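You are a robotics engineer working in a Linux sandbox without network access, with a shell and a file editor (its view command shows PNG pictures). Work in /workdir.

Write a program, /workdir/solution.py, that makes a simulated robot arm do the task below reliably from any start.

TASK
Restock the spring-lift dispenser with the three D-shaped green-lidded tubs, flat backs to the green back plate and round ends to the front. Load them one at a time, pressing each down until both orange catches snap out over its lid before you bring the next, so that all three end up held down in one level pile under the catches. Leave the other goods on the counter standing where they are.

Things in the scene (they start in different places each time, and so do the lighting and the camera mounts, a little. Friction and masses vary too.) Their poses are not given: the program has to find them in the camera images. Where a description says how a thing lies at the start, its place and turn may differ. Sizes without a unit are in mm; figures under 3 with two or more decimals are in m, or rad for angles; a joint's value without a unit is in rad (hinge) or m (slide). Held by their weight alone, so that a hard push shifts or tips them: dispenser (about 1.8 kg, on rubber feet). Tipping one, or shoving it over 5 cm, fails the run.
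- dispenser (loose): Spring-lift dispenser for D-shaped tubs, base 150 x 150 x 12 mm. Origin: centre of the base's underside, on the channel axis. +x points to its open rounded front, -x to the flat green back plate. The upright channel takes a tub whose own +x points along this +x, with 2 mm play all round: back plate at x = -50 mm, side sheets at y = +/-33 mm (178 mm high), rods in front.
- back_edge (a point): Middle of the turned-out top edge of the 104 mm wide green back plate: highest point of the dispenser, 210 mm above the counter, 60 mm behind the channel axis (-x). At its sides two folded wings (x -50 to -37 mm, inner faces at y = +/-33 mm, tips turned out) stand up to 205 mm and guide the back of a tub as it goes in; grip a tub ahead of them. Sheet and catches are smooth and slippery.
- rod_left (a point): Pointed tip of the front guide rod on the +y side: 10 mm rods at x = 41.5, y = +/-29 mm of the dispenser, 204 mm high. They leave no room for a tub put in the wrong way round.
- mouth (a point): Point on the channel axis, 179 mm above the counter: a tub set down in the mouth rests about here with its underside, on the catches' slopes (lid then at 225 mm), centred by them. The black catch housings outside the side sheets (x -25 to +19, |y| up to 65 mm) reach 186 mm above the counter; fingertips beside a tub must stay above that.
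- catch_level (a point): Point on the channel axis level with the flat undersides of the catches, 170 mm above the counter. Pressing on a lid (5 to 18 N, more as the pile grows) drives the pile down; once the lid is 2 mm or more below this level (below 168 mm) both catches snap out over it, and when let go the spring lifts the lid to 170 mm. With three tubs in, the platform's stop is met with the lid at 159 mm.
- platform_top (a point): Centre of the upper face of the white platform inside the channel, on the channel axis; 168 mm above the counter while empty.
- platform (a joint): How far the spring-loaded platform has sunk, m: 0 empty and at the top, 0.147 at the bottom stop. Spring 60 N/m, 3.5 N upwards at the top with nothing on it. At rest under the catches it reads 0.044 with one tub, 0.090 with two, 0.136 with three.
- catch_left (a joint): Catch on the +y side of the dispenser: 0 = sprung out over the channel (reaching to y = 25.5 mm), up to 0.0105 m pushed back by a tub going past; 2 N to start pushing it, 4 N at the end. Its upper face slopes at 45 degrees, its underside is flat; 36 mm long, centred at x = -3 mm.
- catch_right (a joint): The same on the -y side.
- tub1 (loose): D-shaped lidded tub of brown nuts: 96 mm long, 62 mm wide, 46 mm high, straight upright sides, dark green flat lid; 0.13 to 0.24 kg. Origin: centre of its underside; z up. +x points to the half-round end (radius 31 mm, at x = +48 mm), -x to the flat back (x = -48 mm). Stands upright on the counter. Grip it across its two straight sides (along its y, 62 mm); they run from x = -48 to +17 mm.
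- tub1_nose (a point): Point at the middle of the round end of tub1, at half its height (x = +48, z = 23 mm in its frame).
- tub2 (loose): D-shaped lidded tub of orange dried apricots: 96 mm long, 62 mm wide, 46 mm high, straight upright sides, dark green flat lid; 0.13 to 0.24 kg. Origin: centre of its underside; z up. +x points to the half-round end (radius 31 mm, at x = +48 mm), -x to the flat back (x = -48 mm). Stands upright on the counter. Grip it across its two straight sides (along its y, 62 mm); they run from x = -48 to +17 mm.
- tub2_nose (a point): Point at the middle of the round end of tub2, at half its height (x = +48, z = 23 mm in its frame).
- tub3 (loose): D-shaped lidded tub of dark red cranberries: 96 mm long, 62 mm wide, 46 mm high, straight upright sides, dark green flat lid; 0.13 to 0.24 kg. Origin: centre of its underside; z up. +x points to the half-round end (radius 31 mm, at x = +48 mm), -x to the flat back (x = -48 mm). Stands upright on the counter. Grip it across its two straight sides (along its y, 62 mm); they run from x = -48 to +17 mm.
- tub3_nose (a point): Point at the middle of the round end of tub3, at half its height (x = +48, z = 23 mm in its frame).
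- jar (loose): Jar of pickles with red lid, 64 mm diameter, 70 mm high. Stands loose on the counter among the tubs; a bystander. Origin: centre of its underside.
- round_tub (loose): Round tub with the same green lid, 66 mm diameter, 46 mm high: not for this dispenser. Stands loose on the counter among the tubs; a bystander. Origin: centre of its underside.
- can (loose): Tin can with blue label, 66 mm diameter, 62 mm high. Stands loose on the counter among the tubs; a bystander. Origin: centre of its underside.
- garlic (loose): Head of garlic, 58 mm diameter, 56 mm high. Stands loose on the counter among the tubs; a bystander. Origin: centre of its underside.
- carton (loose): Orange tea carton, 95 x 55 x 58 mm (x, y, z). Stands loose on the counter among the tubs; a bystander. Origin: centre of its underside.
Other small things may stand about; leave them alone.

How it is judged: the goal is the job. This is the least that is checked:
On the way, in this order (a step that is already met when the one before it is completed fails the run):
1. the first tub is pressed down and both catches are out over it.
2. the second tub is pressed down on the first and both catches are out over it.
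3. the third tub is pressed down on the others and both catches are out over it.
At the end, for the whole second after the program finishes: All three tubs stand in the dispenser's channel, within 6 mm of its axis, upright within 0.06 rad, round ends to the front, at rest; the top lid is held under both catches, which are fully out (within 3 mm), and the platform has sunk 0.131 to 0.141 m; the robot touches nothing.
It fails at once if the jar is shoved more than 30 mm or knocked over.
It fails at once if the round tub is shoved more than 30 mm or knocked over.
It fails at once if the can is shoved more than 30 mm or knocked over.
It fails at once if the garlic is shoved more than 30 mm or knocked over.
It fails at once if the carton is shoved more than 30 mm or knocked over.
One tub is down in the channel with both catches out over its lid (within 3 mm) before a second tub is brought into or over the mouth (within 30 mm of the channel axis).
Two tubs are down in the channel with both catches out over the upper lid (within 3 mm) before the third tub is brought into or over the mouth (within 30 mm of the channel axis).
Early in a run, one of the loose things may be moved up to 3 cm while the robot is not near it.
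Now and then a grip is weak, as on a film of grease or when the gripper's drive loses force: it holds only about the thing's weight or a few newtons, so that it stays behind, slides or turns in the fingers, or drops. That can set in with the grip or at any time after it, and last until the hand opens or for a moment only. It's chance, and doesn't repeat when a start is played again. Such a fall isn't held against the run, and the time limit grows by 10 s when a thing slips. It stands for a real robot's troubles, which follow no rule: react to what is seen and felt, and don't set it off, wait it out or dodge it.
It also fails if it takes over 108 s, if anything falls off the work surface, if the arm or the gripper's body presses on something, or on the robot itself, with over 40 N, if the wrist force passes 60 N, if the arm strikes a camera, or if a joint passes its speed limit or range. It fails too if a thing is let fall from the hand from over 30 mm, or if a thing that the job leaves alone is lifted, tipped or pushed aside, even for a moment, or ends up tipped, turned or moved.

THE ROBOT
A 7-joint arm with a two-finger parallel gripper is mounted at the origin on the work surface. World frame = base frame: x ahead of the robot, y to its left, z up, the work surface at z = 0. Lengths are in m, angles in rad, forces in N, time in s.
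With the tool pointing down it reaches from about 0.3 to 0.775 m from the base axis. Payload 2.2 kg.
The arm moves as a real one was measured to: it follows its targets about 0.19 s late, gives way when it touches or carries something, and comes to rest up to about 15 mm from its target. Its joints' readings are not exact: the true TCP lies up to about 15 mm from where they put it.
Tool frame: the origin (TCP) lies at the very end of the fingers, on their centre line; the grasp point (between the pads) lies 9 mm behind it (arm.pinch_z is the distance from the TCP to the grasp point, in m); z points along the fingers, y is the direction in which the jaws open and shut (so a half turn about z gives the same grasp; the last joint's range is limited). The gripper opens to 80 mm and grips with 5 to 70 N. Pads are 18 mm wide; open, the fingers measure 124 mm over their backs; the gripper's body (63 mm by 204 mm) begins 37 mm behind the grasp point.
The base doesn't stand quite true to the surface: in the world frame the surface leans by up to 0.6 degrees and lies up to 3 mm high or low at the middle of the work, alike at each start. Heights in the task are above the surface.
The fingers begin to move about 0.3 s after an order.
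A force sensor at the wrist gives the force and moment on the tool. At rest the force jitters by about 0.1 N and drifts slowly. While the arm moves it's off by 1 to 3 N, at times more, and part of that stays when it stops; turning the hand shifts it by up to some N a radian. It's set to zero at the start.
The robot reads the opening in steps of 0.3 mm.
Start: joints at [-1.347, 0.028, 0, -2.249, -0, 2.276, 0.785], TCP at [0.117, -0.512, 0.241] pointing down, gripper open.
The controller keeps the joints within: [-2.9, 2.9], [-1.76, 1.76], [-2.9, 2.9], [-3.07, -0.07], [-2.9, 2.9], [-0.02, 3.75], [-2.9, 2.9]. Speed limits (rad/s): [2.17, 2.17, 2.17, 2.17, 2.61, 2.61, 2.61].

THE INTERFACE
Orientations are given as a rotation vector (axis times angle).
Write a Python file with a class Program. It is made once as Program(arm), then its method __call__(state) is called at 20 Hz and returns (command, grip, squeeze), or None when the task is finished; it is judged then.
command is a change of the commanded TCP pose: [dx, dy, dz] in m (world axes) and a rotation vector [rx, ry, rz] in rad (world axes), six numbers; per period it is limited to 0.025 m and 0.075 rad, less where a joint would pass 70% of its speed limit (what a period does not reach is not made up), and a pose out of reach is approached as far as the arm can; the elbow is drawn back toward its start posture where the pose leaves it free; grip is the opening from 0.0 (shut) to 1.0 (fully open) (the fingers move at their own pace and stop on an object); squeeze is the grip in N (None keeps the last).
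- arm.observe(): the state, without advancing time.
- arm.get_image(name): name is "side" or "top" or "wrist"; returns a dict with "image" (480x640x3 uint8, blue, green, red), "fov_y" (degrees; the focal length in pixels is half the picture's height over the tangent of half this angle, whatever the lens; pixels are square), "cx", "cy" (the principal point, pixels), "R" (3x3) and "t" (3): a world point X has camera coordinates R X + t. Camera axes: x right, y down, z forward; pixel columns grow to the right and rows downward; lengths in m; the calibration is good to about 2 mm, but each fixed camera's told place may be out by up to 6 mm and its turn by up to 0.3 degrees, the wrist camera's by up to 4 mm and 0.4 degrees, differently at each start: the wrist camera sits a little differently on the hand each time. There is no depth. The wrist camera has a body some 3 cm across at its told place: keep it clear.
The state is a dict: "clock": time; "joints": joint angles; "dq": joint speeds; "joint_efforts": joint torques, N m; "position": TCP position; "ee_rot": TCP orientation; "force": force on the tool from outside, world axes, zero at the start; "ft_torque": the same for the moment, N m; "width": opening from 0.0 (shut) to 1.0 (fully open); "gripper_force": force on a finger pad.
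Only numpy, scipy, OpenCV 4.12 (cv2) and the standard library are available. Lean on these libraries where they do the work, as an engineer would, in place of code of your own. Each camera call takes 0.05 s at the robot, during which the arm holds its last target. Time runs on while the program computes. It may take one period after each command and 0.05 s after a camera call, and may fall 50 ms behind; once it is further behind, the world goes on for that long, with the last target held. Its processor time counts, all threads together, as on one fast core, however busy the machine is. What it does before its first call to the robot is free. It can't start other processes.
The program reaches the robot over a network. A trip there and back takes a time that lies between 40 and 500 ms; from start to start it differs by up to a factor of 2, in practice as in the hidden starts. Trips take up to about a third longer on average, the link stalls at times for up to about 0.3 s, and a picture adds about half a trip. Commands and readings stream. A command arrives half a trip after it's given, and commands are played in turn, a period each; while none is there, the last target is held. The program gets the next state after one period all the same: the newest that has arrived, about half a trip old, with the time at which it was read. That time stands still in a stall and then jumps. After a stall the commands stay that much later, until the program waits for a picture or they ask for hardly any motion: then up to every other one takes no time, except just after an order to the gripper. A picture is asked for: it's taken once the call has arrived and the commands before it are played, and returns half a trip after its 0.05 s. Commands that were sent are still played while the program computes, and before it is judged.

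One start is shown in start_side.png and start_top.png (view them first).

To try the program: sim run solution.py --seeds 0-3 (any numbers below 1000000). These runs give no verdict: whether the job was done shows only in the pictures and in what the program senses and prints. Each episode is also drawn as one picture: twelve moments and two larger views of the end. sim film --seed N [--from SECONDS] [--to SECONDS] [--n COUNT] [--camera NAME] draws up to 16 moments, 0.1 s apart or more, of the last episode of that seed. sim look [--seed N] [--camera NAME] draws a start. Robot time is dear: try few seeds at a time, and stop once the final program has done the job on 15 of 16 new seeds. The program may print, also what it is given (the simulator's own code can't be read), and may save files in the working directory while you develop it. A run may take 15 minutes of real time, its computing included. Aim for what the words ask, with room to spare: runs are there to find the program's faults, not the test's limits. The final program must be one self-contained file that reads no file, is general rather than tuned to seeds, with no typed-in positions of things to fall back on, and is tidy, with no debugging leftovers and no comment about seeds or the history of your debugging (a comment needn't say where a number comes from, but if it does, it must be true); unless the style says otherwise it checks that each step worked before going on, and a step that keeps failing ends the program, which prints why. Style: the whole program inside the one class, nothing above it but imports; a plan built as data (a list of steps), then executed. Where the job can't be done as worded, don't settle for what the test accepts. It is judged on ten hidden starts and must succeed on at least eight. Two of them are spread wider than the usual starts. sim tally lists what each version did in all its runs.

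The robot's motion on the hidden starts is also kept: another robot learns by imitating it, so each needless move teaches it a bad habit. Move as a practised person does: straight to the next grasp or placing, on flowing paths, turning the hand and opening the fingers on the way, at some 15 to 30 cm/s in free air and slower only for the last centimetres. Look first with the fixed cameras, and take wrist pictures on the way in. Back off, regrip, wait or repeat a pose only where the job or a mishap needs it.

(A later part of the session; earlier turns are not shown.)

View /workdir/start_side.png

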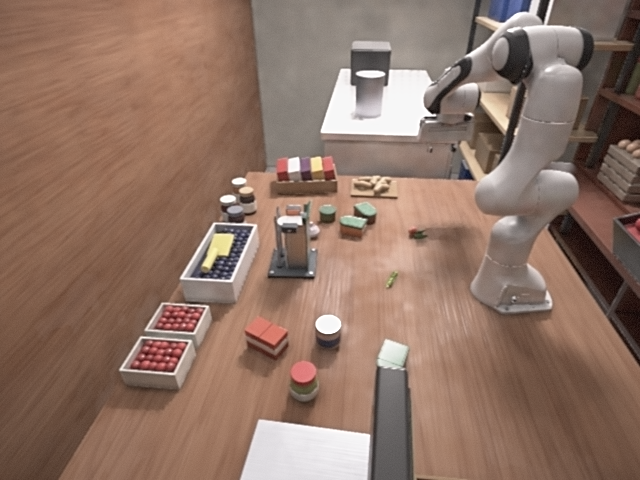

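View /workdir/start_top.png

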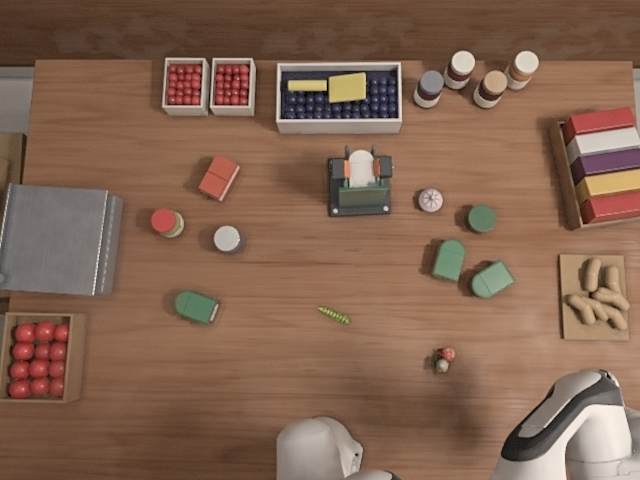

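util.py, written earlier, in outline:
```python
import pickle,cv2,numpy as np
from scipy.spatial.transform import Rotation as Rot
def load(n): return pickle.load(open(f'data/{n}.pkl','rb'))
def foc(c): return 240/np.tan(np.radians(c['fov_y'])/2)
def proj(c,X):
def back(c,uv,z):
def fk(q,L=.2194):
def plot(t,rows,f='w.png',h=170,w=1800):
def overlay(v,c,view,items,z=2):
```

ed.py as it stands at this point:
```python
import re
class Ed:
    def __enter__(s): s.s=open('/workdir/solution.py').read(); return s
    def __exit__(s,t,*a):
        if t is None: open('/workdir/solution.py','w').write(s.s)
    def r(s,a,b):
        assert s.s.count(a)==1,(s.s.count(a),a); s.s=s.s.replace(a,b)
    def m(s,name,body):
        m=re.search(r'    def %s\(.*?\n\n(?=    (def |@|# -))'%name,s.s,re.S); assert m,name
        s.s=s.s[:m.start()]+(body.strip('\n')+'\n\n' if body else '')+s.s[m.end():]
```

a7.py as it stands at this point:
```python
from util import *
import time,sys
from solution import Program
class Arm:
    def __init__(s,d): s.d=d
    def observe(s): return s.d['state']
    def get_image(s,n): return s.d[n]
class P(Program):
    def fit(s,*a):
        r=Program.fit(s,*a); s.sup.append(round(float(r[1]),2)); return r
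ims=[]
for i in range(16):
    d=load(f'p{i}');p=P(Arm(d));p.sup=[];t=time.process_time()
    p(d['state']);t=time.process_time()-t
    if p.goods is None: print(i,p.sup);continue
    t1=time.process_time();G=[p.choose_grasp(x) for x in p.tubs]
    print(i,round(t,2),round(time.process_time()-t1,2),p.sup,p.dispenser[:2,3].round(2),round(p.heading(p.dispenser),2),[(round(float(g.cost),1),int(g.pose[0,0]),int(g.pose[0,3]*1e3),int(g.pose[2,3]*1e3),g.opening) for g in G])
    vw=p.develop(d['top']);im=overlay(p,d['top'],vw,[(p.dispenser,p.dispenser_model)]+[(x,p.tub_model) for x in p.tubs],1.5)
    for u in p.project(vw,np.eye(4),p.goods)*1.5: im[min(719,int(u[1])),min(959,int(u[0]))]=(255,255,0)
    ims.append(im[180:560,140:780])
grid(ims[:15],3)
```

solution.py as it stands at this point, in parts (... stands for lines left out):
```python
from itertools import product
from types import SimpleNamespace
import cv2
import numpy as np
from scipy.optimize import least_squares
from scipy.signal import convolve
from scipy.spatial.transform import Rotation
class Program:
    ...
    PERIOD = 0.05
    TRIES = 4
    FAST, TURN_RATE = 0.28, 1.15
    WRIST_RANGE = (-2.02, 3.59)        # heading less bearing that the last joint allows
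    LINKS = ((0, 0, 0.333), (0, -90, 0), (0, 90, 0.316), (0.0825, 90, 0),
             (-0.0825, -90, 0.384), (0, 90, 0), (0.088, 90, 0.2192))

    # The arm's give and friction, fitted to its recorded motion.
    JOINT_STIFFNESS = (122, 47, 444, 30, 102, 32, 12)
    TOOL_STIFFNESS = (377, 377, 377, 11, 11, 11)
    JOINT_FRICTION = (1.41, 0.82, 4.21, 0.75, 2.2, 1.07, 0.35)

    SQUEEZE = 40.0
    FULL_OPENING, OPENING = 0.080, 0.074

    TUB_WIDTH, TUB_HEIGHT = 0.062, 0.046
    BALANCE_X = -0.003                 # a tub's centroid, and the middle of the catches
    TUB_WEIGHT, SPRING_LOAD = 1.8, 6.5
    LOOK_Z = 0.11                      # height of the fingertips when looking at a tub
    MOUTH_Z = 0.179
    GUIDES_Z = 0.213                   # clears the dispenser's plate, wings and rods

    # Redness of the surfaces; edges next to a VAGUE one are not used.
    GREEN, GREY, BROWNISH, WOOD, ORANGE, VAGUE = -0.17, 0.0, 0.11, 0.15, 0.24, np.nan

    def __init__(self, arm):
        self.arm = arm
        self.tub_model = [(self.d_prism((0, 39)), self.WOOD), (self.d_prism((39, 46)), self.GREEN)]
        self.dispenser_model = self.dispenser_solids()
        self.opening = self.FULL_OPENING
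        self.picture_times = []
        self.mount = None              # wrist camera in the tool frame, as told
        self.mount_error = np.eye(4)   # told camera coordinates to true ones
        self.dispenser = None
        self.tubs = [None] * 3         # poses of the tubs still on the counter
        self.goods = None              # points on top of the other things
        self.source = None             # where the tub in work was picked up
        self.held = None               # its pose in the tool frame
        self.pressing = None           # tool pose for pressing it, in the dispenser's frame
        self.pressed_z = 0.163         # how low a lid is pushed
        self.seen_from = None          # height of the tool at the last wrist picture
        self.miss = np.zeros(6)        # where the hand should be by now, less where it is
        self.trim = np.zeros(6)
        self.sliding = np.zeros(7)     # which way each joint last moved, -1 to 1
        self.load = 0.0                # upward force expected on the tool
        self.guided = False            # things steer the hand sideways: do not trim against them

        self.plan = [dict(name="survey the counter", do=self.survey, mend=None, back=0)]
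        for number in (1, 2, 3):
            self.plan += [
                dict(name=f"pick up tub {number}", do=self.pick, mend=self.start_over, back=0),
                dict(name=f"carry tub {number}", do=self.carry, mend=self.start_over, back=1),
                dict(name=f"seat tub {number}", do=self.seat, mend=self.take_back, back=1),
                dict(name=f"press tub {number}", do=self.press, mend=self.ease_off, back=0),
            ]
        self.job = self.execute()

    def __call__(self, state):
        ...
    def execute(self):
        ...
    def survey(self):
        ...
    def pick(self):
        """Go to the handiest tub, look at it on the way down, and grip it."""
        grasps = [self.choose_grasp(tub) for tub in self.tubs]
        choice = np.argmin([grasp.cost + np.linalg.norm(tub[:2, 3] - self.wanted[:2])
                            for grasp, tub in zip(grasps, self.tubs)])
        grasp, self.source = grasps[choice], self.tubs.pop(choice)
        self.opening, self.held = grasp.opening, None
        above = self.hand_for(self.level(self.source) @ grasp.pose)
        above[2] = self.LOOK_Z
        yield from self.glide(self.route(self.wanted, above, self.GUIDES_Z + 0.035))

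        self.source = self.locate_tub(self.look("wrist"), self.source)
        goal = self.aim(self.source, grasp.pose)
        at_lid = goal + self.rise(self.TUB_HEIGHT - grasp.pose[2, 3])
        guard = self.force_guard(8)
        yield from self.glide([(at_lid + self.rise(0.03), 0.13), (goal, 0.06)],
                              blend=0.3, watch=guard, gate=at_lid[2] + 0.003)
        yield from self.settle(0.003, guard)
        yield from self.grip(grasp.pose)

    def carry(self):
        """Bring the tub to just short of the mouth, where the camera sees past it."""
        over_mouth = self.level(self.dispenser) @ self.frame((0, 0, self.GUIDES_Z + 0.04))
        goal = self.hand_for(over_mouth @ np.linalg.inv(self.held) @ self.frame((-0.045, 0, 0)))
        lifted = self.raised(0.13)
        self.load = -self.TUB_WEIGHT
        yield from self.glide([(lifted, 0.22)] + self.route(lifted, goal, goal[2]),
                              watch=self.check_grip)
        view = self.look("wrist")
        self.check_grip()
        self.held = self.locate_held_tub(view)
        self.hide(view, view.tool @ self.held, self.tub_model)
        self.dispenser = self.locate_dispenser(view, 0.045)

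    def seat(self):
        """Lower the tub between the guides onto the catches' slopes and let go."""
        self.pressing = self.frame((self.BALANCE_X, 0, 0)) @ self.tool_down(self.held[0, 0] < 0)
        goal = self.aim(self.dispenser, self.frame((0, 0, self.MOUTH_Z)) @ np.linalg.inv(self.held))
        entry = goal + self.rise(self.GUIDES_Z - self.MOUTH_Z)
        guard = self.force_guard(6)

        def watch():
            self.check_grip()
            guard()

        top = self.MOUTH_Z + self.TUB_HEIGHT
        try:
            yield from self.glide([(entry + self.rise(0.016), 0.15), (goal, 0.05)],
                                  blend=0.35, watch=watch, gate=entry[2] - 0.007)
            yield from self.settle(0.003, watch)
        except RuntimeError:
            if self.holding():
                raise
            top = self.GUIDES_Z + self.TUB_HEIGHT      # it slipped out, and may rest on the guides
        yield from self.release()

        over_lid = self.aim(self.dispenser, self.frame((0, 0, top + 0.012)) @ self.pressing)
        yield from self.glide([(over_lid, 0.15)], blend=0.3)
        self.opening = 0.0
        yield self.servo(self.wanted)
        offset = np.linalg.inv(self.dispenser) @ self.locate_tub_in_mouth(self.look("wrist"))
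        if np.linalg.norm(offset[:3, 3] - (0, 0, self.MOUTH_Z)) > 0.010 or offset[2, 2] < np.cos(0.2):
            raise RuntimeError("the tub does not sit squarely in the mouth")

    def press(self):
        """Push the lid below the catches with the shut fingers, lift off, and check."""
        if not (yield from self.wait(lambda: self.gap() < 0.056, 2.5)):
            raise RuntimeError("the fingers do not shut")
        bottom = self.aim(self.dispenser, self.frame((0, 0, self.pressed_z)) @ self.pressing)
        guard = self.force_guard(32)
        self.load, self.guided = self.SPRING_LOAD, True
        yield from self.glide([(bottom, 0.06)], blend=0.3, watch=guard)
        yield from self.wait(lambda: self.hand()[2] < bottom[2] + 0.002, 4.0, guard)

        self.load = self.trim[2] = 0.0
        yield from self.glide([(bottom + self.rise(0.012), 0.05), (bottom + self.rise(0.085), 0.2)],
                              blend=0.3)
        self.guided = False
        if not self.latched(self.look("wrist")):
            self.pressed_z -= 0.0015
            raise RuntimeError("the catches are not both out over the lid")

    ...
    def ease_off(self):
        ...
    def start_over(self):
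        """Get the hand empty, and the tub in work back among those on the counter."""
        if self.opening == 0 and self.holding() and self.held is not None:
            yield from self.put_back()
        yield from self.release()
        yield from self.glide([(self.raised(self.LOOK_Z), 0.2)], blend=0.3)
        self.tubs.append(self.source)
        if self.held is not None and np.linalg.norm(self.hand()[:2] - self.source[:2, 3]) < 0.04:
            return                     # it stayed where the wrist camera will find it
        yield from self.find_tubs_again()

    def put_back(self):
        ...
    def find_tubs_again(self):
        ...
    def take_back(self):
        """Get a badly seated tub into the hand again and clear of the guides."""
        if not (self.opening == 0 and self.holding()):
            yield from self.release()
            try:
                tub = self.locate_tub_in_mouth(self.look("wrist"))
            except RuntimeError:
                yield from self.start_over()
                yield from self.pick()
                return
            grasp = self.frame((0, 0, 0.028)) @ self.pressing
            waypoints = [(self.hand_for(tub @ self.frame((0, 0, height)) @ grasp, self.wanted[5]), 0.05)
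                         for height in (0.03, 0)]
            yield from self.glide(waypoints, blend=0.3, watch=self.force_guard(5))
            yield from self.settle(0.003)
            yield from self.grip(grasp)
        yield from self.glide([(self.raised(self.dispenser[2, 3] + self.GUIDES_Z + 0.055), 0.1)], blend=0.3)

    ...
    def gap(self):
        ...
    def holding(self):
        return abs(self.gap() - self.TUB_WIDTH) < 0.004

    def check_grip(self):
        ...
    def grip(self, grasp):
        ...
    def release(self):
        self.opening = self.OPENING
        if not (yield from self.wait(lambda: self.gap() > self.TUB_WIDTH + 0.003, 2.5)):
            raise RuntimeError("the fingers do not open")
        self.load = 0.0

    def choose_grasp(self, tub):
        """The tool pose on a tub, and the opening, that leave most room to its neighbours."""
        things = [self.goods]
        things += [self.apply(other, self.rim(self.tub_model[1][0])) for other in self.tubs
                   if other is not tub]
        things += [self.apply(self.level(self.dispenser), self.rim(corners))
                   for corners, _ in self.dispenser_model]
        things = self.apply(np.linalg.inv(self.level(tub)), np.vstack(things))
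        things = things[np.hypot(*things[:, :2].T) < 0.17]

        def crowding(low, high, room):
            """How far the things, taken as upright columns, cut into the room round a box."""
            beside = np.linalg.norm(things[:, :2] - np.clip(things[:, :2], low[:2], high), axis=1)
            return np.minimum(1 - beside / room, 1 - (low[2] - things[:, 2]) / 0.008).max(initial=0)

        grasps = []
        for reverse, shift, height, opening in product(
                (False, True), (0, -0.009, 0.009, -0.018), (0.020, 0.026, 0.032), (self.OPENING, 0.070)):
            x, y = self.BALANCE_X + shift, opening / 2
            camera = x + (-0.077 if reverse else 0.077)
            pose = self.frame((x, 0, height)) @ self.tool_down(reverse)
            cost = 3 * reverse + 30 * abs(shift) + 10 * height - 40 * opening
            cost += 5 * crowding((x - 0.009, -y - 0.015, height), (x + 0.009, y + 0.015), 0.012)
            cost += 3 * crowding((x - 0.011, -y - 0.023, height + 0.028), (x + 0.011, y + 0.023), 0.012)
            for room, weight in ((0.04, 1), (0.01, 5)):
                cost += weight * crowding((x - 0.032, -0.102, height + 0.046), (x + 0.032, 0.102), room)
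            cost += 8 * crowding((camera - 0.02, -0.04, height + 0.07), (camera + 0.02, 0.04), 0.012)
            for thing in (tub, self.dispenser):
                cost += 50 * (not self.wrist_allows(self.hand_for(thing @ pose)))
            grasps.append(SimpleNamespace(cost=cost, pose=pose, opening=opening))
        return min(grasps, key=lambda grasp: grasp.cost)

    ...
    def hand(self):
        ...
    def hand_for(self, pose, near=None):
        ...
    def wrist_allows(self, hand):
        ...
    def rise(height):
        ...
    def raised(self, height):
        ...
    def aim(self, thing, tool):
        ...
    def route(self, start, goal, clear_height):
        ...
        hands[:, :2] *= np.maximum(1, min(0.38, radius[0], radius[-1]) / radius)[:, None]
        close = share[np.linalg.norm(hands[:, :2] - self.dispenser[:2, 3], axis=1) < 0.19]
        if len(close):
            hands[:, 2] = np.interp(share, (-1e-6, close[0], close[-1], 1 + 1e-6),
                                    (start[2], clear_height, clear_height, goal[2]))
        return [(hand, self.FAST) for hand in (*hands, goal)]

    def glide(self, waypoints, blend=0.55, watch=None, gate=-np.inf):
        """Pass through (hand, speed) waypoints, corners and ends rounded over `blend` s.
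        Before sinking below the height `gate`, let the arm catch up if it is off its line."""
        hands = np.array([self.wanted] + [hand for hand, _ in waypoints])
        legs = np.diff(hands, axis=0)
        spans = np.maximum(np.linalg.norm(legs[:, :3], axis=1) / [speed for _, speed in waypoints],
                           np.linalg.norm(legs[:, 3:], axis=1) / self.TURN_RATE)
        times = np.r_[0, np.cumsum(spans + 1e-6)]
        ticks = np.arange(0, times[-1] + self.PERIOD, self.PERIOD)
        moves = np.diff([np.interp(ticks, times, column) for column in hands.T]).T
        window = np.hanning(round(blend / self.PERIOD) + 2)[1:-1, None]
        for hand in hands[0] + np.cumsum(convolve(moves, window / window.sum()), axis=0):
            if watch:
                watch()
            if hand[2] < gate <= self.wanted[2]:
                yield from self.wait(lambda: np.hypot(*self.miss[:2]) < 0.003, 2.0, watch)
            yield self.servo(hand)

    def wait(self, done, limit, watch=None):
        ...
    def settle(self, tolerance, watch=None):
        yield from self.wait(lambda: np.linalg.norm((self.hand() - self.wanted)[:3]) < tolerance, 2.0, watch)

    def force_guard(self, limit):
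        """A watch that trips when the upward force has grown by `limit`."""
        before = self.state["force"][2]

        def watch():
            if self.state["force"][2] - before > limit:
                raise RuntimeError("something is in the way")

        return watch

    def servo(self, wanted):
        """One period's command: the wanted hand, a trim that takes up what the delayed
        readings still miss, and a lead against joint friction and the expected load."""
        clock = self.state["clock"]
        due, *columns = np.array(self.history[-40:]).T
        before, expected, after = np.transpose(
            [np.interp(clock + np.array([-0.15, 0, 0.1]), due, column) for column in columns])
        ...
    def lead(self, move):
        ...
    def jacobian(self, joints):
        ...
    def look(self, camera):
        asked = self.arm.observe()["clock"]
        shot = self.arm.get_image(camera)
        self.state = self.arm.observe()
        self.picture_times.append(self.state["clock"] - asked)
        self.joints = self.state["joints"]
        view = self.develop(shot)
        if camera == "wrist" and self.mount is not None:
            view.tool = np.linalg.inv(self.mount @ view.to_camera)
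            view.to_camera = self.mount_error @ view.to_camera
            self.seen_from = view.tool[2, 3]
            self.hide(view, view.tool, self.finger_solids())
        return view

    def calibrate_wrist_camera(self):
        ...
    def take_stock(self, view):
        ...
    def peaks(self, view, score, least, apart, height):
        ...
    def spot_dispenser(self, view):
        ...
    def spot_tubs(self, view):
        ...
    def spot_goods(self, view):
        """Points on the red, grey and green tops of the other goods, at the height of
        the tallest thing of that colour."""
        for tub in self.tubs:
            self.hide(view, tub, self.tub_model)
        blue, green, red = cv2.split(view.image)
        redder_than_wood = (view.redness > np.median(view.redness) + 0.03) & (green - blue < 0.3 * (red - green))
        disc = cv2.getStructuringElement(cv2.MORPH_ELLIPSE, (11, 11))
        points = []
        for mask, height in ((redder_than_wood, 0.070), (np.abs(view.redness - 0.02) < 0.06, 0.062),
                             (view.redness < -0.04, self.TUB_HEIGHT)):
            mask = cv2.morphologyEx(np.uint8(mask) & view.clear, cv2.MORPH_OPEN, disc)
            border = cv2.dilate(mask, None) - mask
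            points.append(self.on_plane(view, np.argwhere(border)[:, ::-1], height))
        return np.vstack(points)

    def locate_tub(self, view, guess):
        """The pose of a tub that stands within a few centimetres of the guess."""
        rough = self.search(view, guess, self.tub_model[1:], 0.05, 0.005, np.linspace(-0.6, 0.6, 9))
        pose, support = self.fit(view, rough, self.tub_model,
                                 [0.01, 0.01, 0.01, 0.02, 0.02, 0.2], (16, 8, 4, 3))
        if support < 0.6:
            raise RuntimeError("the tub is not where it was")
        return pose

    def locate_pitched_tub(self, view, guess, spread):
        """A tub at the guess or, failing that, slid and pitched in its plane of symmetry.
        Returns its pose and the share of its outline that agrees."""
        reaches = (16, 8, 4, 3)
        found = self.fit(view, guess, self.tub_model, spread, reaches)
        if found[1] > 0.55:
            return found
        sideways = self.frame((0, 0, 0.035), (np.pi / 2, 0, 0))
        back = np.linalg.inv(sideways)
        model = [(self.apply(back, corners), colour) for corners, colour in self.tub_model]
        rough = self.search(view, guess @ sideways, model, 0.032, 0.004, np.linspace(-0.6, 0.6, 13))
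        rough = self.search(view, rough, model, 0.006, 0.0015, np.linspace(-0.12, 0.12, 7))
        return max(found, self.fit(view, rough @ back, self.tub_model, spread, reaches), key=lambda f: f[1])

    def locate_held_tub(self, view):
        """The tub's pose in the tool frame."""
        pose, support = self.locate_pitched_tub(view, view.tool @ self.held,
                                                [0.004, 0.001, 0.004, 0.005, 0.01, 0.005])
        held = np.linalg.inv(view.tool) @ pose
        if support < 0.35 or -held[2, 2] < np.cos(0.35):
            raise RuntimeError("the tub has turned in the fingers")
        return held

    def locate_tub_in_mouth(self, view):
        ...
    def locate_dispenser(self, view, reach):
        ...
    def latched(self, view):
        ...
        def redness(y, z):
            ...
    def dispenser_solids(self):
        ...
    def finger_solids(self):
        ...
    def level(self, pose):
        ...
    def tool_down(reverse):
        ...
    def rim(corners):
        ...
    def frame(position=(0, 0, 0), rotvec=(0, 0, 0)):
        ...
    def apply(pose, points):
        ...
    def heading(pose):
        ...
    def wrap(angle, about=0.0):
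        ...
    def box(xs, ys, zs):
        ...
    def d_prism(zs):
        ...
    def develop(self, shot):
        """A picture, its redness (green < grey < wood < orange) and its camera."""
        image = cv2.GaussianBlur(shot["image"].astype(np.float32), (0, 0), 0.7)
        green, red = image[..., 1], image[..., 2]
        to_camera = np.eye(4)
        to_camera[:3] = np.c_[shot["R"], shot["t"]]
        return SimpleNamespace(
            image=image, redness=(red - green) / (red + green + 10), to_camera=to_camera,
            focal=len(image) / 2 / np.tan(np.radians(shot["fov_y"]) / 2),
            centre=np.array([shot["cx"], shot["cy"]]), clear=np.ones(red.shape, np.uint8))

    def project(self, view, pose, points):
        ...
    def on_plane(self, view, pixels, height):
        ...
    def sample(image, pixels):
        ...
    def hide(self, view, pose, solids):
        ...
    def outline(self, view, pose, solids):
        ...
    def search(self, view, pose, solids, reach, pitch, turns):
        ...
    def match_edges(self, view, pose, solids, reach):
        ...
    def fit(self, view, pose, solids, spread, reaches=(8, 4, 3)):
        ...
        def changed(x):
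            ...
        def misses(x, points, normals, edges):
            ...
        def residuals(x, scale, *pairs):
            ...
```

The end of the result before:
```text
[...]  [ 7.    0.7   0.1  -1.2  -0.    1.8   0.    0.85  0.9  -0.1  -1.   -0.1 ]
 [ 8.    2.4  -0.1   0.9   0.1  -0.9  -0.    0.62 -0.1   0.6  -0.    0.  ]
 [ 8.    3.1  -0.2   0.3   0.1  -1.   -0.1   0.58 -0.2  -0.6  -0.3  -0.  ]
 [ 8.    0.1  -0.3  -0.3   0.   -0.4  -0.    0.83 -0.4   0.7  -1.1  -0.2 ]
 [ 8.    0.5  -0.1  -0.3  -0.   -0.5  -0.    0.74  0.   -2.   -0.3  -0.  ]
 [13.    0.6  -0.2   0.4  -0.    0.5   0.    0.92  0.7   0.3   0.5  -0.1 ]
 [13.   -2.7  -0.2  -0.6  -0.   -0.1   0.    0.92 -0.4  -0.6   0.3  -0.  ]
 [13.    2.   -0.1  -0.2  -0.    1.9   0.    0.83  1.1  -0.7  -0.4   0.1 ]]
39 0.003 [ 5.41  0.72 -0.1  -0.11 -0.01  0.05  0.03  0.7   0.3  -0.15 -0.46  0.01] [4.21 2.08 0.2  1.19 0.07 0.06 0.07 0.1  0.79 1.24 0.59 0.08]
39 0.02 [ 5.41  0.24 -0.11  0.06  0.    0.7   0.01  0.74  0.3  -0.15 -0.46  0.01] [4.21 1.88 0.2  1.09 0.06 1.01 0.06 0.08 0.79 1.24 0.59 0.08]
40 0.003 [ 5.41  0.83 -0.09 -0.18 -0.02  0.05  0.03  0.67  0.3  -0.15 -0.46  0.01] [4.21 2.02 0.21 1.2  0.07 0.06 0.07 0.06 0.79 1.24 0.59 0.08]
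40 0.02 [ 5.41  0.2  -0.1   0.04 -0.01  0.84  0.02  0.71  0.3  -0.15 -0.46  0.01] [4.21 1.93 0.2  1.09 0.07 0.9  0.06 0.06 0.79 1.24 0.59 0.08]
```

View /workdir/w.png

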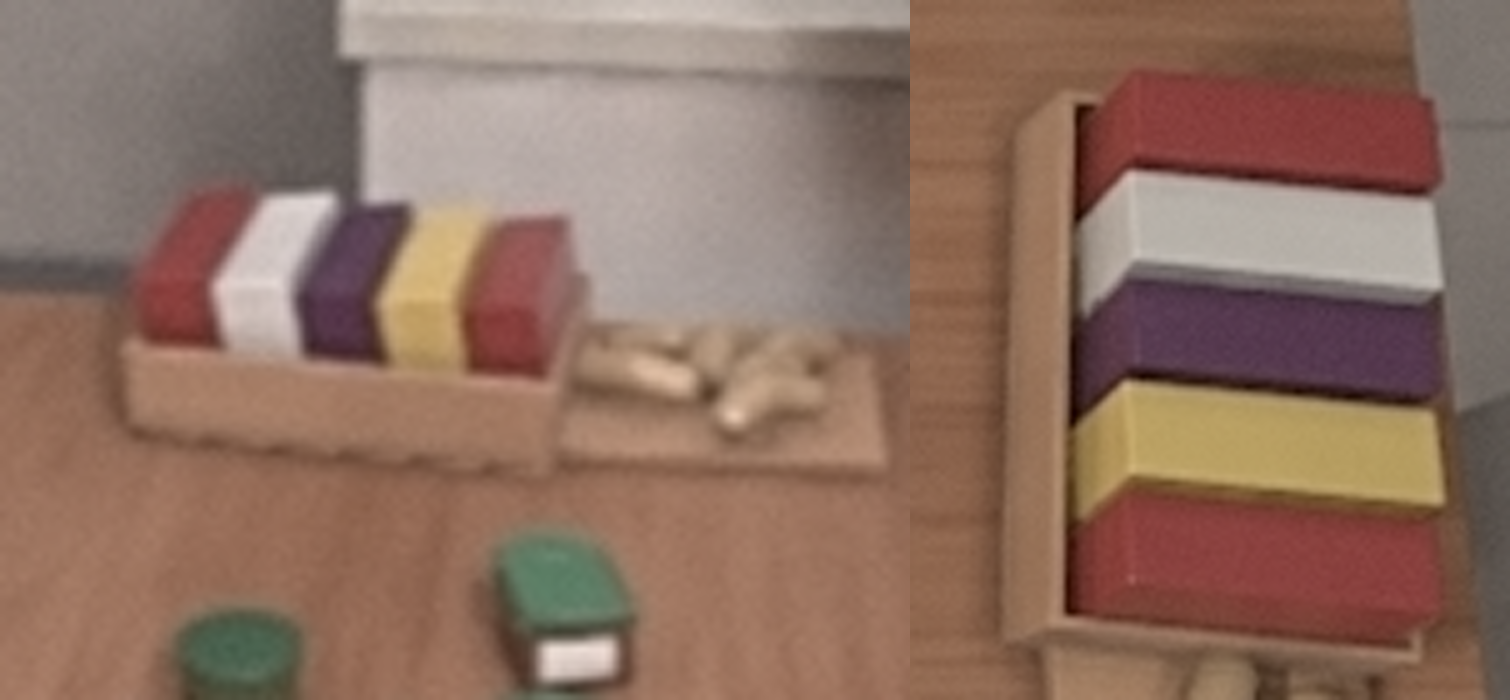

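```bash
cd /workdir; cat > a9.py <<'E'
from util import *
from solution import Program
inv=np.linalg.inv
show=lambda p:np.r_[p[:3,3]*1e3,Rot.from_matrix(p[:3,:3]).as_euler('xyz',degrees=True)].round(1)
P=Program(None);V=[]
def view(c):
    vw=P.develop(c);vw.to_camera,vw.tool=c['fits'][0][4:6];vw.clear[468:]=0;return vw
for s in (0,1,2,6,7,8,13):
  L,I=load(f'k{s}')
  for i,c in enumerate(I):
    if c['who']=='carry' and I[i-1]['who']=='pick':
      l=[l for l in L if l['ph']=='pick/grip/wait' and l['clock']<c['st']['clock'] and l['width']>.82][-1]
      v0=view(I[i-1]);P.state=I[i-1]['st'];P.hide(v0,v0.tool,P.finger_solids())
      V.append((view(c),c['mem']['held'],v0,c['mem']['source'],P.frame(l['position'],l['ee_rot'])))
for sk in (35,36,37,38,39):
 for ps in (.005,.02,.06):
  m=[(P.d_prism((0,sk)),P.WOOD),(P.d_prism((sk,46)),P.GREEN)];R=[]
  for vw,h,v0,src,T in V:
    p,sup=P.fit(vw,vw.tool@h,m,[.004,.001,.004,.003,.03,.003],(16,8,4,3))
    q,s0=P.fit(v0,P.level(src),m,[.01,.01,.01,ps,ps,.2],(16,8,4,3));q[:2,3]+=q[:2,2]*(v0.tool[2,3]-T[2,3])
    R.append(np.r_[show(inv(inv(T)@q)@inv(vw.tool)@p),sup,s0])
  R=np.array(R);print(sk,ps,R.mean(0).round(2),R.std(0).round(2))
E
python3 a9.py
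```

```text
35 0.005 [ 0.8  -0.1   0.99 -0.24 -0.61  0.27  0.73  0.83] [1.79 1.2  1.33 0.66 1.13 0.34 0.1  0.07]
35 0.02 [ 1.09 -0.31  0.75 -0.02 -0.18  0.13  0.73  0.84] [1.89 1.33 1.24 0.22 1.2  0.29 0.1  0.06]
35 0.06 [ 1.75 -0.57  0.3   0.24  0.73 -0.04  0.73  0.86] [2.27 1.74 1.28 0.86 1.62 0.32 0.1  0.05]
36 0.005 [ 0.64 -0.13  0.79 -0.24 -0.35  0.18  0.76  0.84] [1.72 1.21 1.3  0.66 1.11 0.28 0.09 0.06]
36 0.02 [ 0.94 -0.32  0.67 -0.04  0.07  0.1   0.76  0.85] [1.8  1.33 1.22 0.21 1.17 0.27 0.09 0.06]
36 0.06 [ 1.46 -0.54  0.32  0.19  0.83 -0.04  0.76  0.87] [2.13 1.68 1.19 0.84 1.59 0.29 0.09 0.05]
37 0.005 [ 0.58 -0.1   0.81 -0.25 -0.15  0.18  0.78  0.85] [1.77 1.22 1.32 0.65 1.09 0.34 0.1  0.06]
37 0.02 [ 0.77 -0.31  0.6  -0.04  0.23  0.06  0.78  0.87] [1.77 1.34 1.16 0.18 1.21 0.22 0.1  0.05]
37 0.06 [ 1.27 -0.59  0.27  0.26  0.94 -0.08  0.78  0.89] [2.07 1.66 1.09 0.85 1.68 0.28 0.1  0.05]
38 0.005 [ 0.37 -0.14  0.73 -0.26  0.25  0.14  0.78  0.85] [1.8  1.23 1.27 0.64 1.05 0.29 0.09 0.06]
38 0.02 [ 0.55 -0.34  0.55 -0.06  0.6   0.03  0.78  0.87] [1.79 1.36 1.14 0.15 1.16 0.2  0.09 0.05]
38 0.06 [ 0.94 -0.57  0.3   0.21  1.17 -0.09  0.78  0.89] [2.07 1.67 1.1  0.83 1.65 0.26 0.09 0.05]
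39 0.005 [ 0.18 -0.15  0.65 -0.28  0.46  0.1   0.75  0.86] [1.79 1.25 1.22 0.65 1.08 0.25 0.08 0.05]
39 0.02 [ 0.41 -0.35  0.46 -0.07  0.86 -0.04  0.75  0.88] [1.8  1.36 1.08 0.14 1.21 0.19 0.08 0.05]
39 0.06 [ 0.7  -0.61  0.23  0.21  1.31 -0.11  0.75  0.89] [2.06 1.72 1.06 0.87 1.62 0.26 0.08 0.05]
```

```bash
cd /workdir; python3 - <<'E'
from ed import Ed
with Ed() as e:
    e.r('(0, 39)), self.WOOD), (self.d_prism((39, 46)','(0, 37.5)), self.WOOD), (self.d_prism((37.5, 46)')
    e.r('[0.01, 0.01, 0.01, 0.02, 0.02, 0.2]','[0.01, 0.01, 0.01, 0.013, 0.013, 0.2]')
    e.r('    FULL_OPENING, OPENING = 0.080, 0.074','    FULL_OPENING = 0.080')
    e.r('self.opening = self.OPENING\n','self.opening = max(self.opening, self.TUB_WIDTH + 0.012)\n')
    e.r('''        goal = self.aim(self.source, grasp.pose)
        at_lid = goal + self.rise(self.TUB_HEIGHT - grasp.pose[2, 3])
        guard = self.force_guard(8)
        yield from self.glide([(at_lid + self.rise(0.03), 0.13), (goal, 0.06)],
                              blend=0.3, watch=guard, gate=at_lid[2] + 0.003)
        yield from self.settle(0.003, guard)
        yield from self.grip(grasp.pose)
''','''        goal = self.aim(self.source, grasp.pose)
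        depth = self.TUB_HEIGHT - grasp.pose[2, 3]
        way_in = [(goal + self.rise(depth + 0.03), 0.13)]
        if grasp.opening < self.FULL_OPENING:      # a tight spot: look again from just above the lid
            yield from self.glide(way_in + [(goal + self.rise(depth + 0.016), 0.08)], blend=0.3)
            self.source = self.locate_tub(self.look("wrist"), self.source)
            goal = self.aim(self.source, grasp.pose)
            way_in = [(goal + self.rise(depth + 0.01), 0.04)]
        guard = self.force_guard(7)
        gate = (goal[2] + depth + 0.003, (grasp.opening - self.TUB_WIDTH) / 4.5)
        yield from self.glide(way_in + [(goal, 0.06)], blend=0.3, watch=guard, gate=gate)
        yield from self.settle(0.003, guard)
        yield from self.grip(grasp.square)
''')
    e.r('gate=-np.inf):','gate=(-np.inf, 0)):')
    e.r('''Before sinking below the height `gate`, let the arm catch up if it is off its line."""''','''`gate` is a height that the hand passes only when this near to its line."""
        gate_height, gate_miss = gate''')
    e.r('''`gate` is a height that the hand passes only when this near to its line.''','''At a `gate` (height, distance) the hand first catches up to that distance from its line.''')
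    e.r('hand[2] < gate <=','hand[2] < gate_height <=')
    e.r('np.hypot(*self.miss[:2]) < 0.003','np.hypot(*self.miss[:2]) < gate_miss')
    e.r('''gate=entry[2] - 0.007)
            yield from self.settle(0.003, watch)
''','''gate=(entry[2] - 0.009, 0.004))
            self.guided = True
            yield from self.wait(lambda: self.hand()[2] < goal[2] + 0.003, 1.2, watch)
''')
    e.r('''        yield from self.release()

        over_lid''','''        yield from self.release()
        self.guided = False

        over_lid''')
    e.r('> 0.010 or offset[2, 2] < np.cos(0.2)','> 0.012 or offset[2, 2] < np.cos(0.4)')
    e.r('''        self.load, self.guided = self.SPRING_LOAD, True
        yield from self.glide([(bottom, 0.06)], blend=0.3, watch=guard)
''','''
        def watch():
            guard()
            self.load = np.interp(self.wanted[2] - bottom[2], (0.045, 0.065), (self.SPRING_LOAD, 0))

        self.guided = True
        yield from self.glide([(bottom, 0.055)], blend=0.3, watch=watch)
''')
    e.r('LOOK_Z = 0.11 ','LOOK_Z = 0.105')
    e.r('''        for reverse, shift, height, opening in product(
                (False, True), (0, -0.009, 0.009, -0.018), (0.020, 0.026, 0.032), (self.OPENING, 0.070)):
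''','''        for reverse, shift, height, (opening, lean) in product(
                (False, True), (0, -0.009, 0.009, -0.018), (0.020, 0.026, 0.032),
                ((0.080, 0), (0.075, 0), (0.070, 0), (0.078, 0.15), (0.078, -0.15))):
''')
    a=e.s.index('        def crowding');b=e.s.index('        grasps = []')
    e.s=e.s[:a]+'''        def crowding(pose, centre, half, room):
            """How far the things, taken as upright columns, cut into the room round a part
            of the hand, given by the centre and half size of its underside."""
            offset = things - self.apply(pose, centre)
            beside = np.hypot(*np.maximum(np.abs(offset[:, :2]) - half, 0).T)
            return np.minimum(1 - beside / room, 1 + offset[:, 2] / 0.008).max(initial=0)

        out_of_range = [sum(not self.wrist_allows(self.hand_for(thing @ self.tool_down(reverse)))
                            for thing in (tub, self.dispenser)) for reverse in (False, True)]
'''+e.s[b:]
    a=e.s.index('            x, y = self.BALANCE_X + shift');b=e.s.index('        return min(grasps')
    e.s=e.s[:a]+'''            if out_of_range[reverse] > min(out_of_range):
                continue
            square = self.frame((self.BALANCE_X + shift, 0, height)) @ self.tool_down(reverse)
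            pose = square @ self.frame((0, -self.arm.pinch_z * lean, 0), (lean, 0, 0))
            cost = 3 * reverse + 50 * out_of_range[reverse]
            cost += 30 * abs(shift) + 10 * height + 8 * abs(lean) - 70 * opening
            for side in (1, -1):
                cost += 5 * crowding(pose, (0, side * (opening / 2 + 0.008), 0), (0.009, 0.007), 0.012)
                cost += 3 * crowding(pose, (0, side * (opening / 2 + 0.012), -0.028), (0.011, 0.011), 0.012)
                for room, weight in ((0.04, 1), (0.012, 5)):
                    cost += weight * crowding(pose, (0, side * 0.06, -0.046), (0.032, 0.042), room)
            cost += 8 * crowding(pose, self.mount[:3, 3] + (0, 0, 0.02), (0.02, 0.02), 0.012)
            grasps.append(SimpleNamespace(cost=cost, pose=pose, square=square, opening=opening))
'''+e.s[b:]
    e.r('''        """The tool pose on a tub, and the opening, that leave most room to its neighbours."""''','''        """The tool pose on a tub, and the opening, that keep the fingertips, the fingers,
        the gripper's body and the camera clear of its neighbours. A tub gripped with the
        hand leaning comes `square` to the fingers as they shut."""''')
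    e.r('''        return np.vstack(points)
''','''        grey = cv2.morphologyEx(np.uint8(np.abs(view.redness) < 0.045) & view.clear, cv2.MORPH_OPEN, disc)
        for contour in cv2.findContours(grey, cv2.RETR_LIST, cv2.CHAIN_APPROX_NONE)[0]:
            if cv2.contourArea(contour) > 2500:
                points.append(self.on_plane(view, contour[:, 0], 0.0) + (0, 0, 0.11))
        return np.vstack(points)
''')
    e.r('''        the tallest thing of that colour."""''','''        the tallest thing of that colour. Large grey patches count as tall fittings."""''')
    e.r('''        for mask, height in ((redder''','''        grey = cv2.morphologyEx(np.uint8(np.abs(view.redness) < 0.045) & view.clear, cv2.MORPH_OPEN, disc)
        for contour in cv2.findContours(grey, cv2.RETR_EXTERNAL, cv2.CHAIN_APPROX_NONE)[0]:
            if 2500 < cv2.contourArea(contour) < 60000:
                points.append(self.on_plane(view, contour[:, 0], 0.0) + (0, 0, 0.11))
                for thickness in (cv2.FILLED, 8):
                    cv2.drawContours(view.clear, [contour], 0, 0, thickness)
        for mask, height in ((redder''')
    e.r('''        grey = cv2.morphologyEx(np.uint8(np.abs(view.redness) < 0.045) & view.clear, cv2.MORPH_OPEN, disc)
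        for contour in cv2.findContours(grey, cv2.RETR_LIST, cv2.CHAIN_APPROX_NONE)[0]:
            if cv2.contourArea(contour) > 2500:
                points.append(self.on_plane(view, contour[:, 0], 0.0) + (0, 0, 0.11))
''','')
    e.r('''        return max(found, self.fit(view, rough @ back, self.tub_model, spread, reaches), key=lambda f: f[1])
''','''        moved = self.fit(view, rough @ back, self.tub_model, spread, reaches)
        return moved if moved[1] > max(0.45, found[1] + 0.1) else found
''')
    e.r('if found[1] > 0.55:','if found[1] > 0.6:')
    e.r('''        pose, support = self.locate_pitched_tub(view, view.tool @ self.held,
                                                [0.004, 0.001, 0.004, 0.005, 0.01, 0.005])''','''        pose, support = self.locate_pitched_tub(view, view.tool @ self.held,
                                                [0.003, 0.001, 0.003, 0.003, 0.02, 0.003])''')
    e.r('''            self.hide(view, view.tool, self.finger_solids())
''','''            if not self.holding():     # a held tub's lid stands in front of the fingers
                self.hide(view, view.tool, self.finger_solids())
''')
    e.r('''        self.hide(view, view.tool @ self.held, self.tub_model)
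''','''        self.hide(view, view.tool @ self.held, self.tub_model)
        self.hide(view, view.tool, self.finger_solids())
''')
    e.r('return abs(self.gap() - self.TUB_WIDTH) < 0.004','return self.opening == 0 and abs(self.gap() - self.TUB_WIDTH) < 0.004')
    e.r('if self.opening == 0 and self.holding() and','if self.holding() and')
    e.r('''        if not (self.opening == 0 and self.holding()):''','''        if self.held is None:''')
    e.r('''        yield from self.release()
        self.guided = False
''','''        yield from self.release()
        self.guided, self.held = False, None
''')
    e.r("clear=np.ones(red.shape, np.uint8))","clear=clear)")
    e.r('''        to_camera = np.eye(4)
''','''        clear = np.zeros(red.shape, np.uint8)
        clear[8:-8, 8:-8] = 1
        to_camera = np.eye(4)
''')
E
sed -i 's/^class Arm:/class Arm:\n    pinch_z=.009/; s/,g.opening)/,g.opening,round(float(g.pose[1,2]),2))/; s/p.sup,p.disp/p.disp/' a7.py; OMP_NUM_THREADS=1 python3 a7.py; grep -n pinch_z data/*.txt 2>/dev/null
```

View /workdir/w.png

```text
0 0.41 0.09 [0.57 0.09] -0.28 [(-5.4, 1, -3, 20, 0.08, 0.0), (-5.4, 1, -3, 20, 0.08, 0.0), (-5.3, 1, -3, 26, 0.08, 0.0)]
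1 0.39 0.06 [0.54 0.06] 0.26 [(-5.4, 1, -3, 20, 0.08, 0.0), (-5.3, 1, -3, 20, 0.08, 0.0), (-5.4, 1, -3, 20, 0.08, 0.0)]
2 0.37 0.07 [ 0.5  -0.13] -0.23 [(-5.3, 1, -3, 32, 0.08, 0.0), (-5.3, 1, -3, 32, 0.08, 0.0), (-2.4, -1, -3, 20, 0.08, 0.0)]
3 0.38 0.09 [ 0.61 -0.08] 0.04 [(-5.4, 1, -3, 20, 0.08, 0.0), (-5.3, 1, -3, 32, 0.08, 0.0), (-5.4, 1, -3, 20, 0.08, 0.0)]
4 0.37 0.07 [0.58 0.09] -0.24 [(-5.4, 1, -3, 20, 0.08, 0.0), (-5.3, 1, -3, 26, 0.08, 0.0), (-5.4, 1, -3, 20, 0.08, 0.0)]
5 0.35 0.07 [ 0.63 -0.01] -0.11 [(-5.3, 1, -3, 32, 0.08, 0.0), (-5.1, 1, 5, 26, 0.08, 0.0), (-5.4, 1, -3, 20, 0.08, 0.0)]
6 0.65 0.07 [ 0.5  -0.02] -0.07 [(-5.4, 1, -3, 20, 0.08, 0.0), (0.6, 1, -3, 20, 0.08, 0.0), (-5.4, 1, -3, 20, 0.08, 0.0)]
7 0.36 0.07 [ 0.6  -0.01] -0.16 [(-5.4, 1, -3, 20, 0.08, 0.0), (-5.4, 1, -3, 20, 0.08, 0.0), (-5.3, 1, -3, 26, 0.08, 0.0)]
8 0.35 0.1 [0.57 0.06] 0.16 [(-0.3, 1, -3, 26, 0.08, 0.0), (-5.4, 1, -3, 20, 0.08, 0.0), (-5.4, 1, -3, 20, 0.08, 0.0)]
9 0.35 0.08 [0.64 0.01] 0.15 [(-5.3, 1, -3, 32, 0.08, 0.0), (-5.3, 1, -3, 26, 0.08, 0.0), (-5.4, 1, -3, 20, 0.08, 0.0)]
10 0.35 0.08 [0.57 0.02] -0.2 [(-5.4, 1, -3, 20, 0.08, 0.0), (-5.1, 1, -12, 26, 0.08, 0.0), (-5.3, 1, -3, 26, 0.08, 0.0)]
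11 0.38 0.07 [ 0.61 -0.07] -0.27 [(-5.4, 1, -3, 20, 0.08, 0.0), (-5.4, 1, -3, 20, 0.08, 0.0), (-2.3, -1, -3, 26, 0.08, 0.0)]
12 0.35 0.06 [0.59 0.1 ] -0.18 [(-5.4, 1, -3, 20, 0.08, 0.0), (-5.3, 1, -3, 32, 0.08, 0.0), (-5.4, 1, -3, 20, 0.08, 0.0)]
13 0.32 0.07 [ 0.64 -0.05] -0.13 [(-5.4, 1, -3, 20, 0.08, 0.0), (-4.8, 1, -3, 26, 0.075, 0.0), (1.9, 1, 5, 26, 0.07, 0.0)]
14 0.34 0.08 [ 0.55 -0.  ] 0.19 [(-5.4, 1, -3, 20, 0.08, 0.0), (-5.3, 1, -3, 32, 0.08, 0.0), (-5.4, 1, -3, 20, 0.08, 0.0)]
15 0.34 0.07 [0.52 0.  ] -0.27 [(-5.4, 1, -3, 20, 0.08, 0.0), (-5.3, 1, -3, 26, 0.08, 0.0), (-5.3, 1, -3, 32, 0.08, 0.0)]
```

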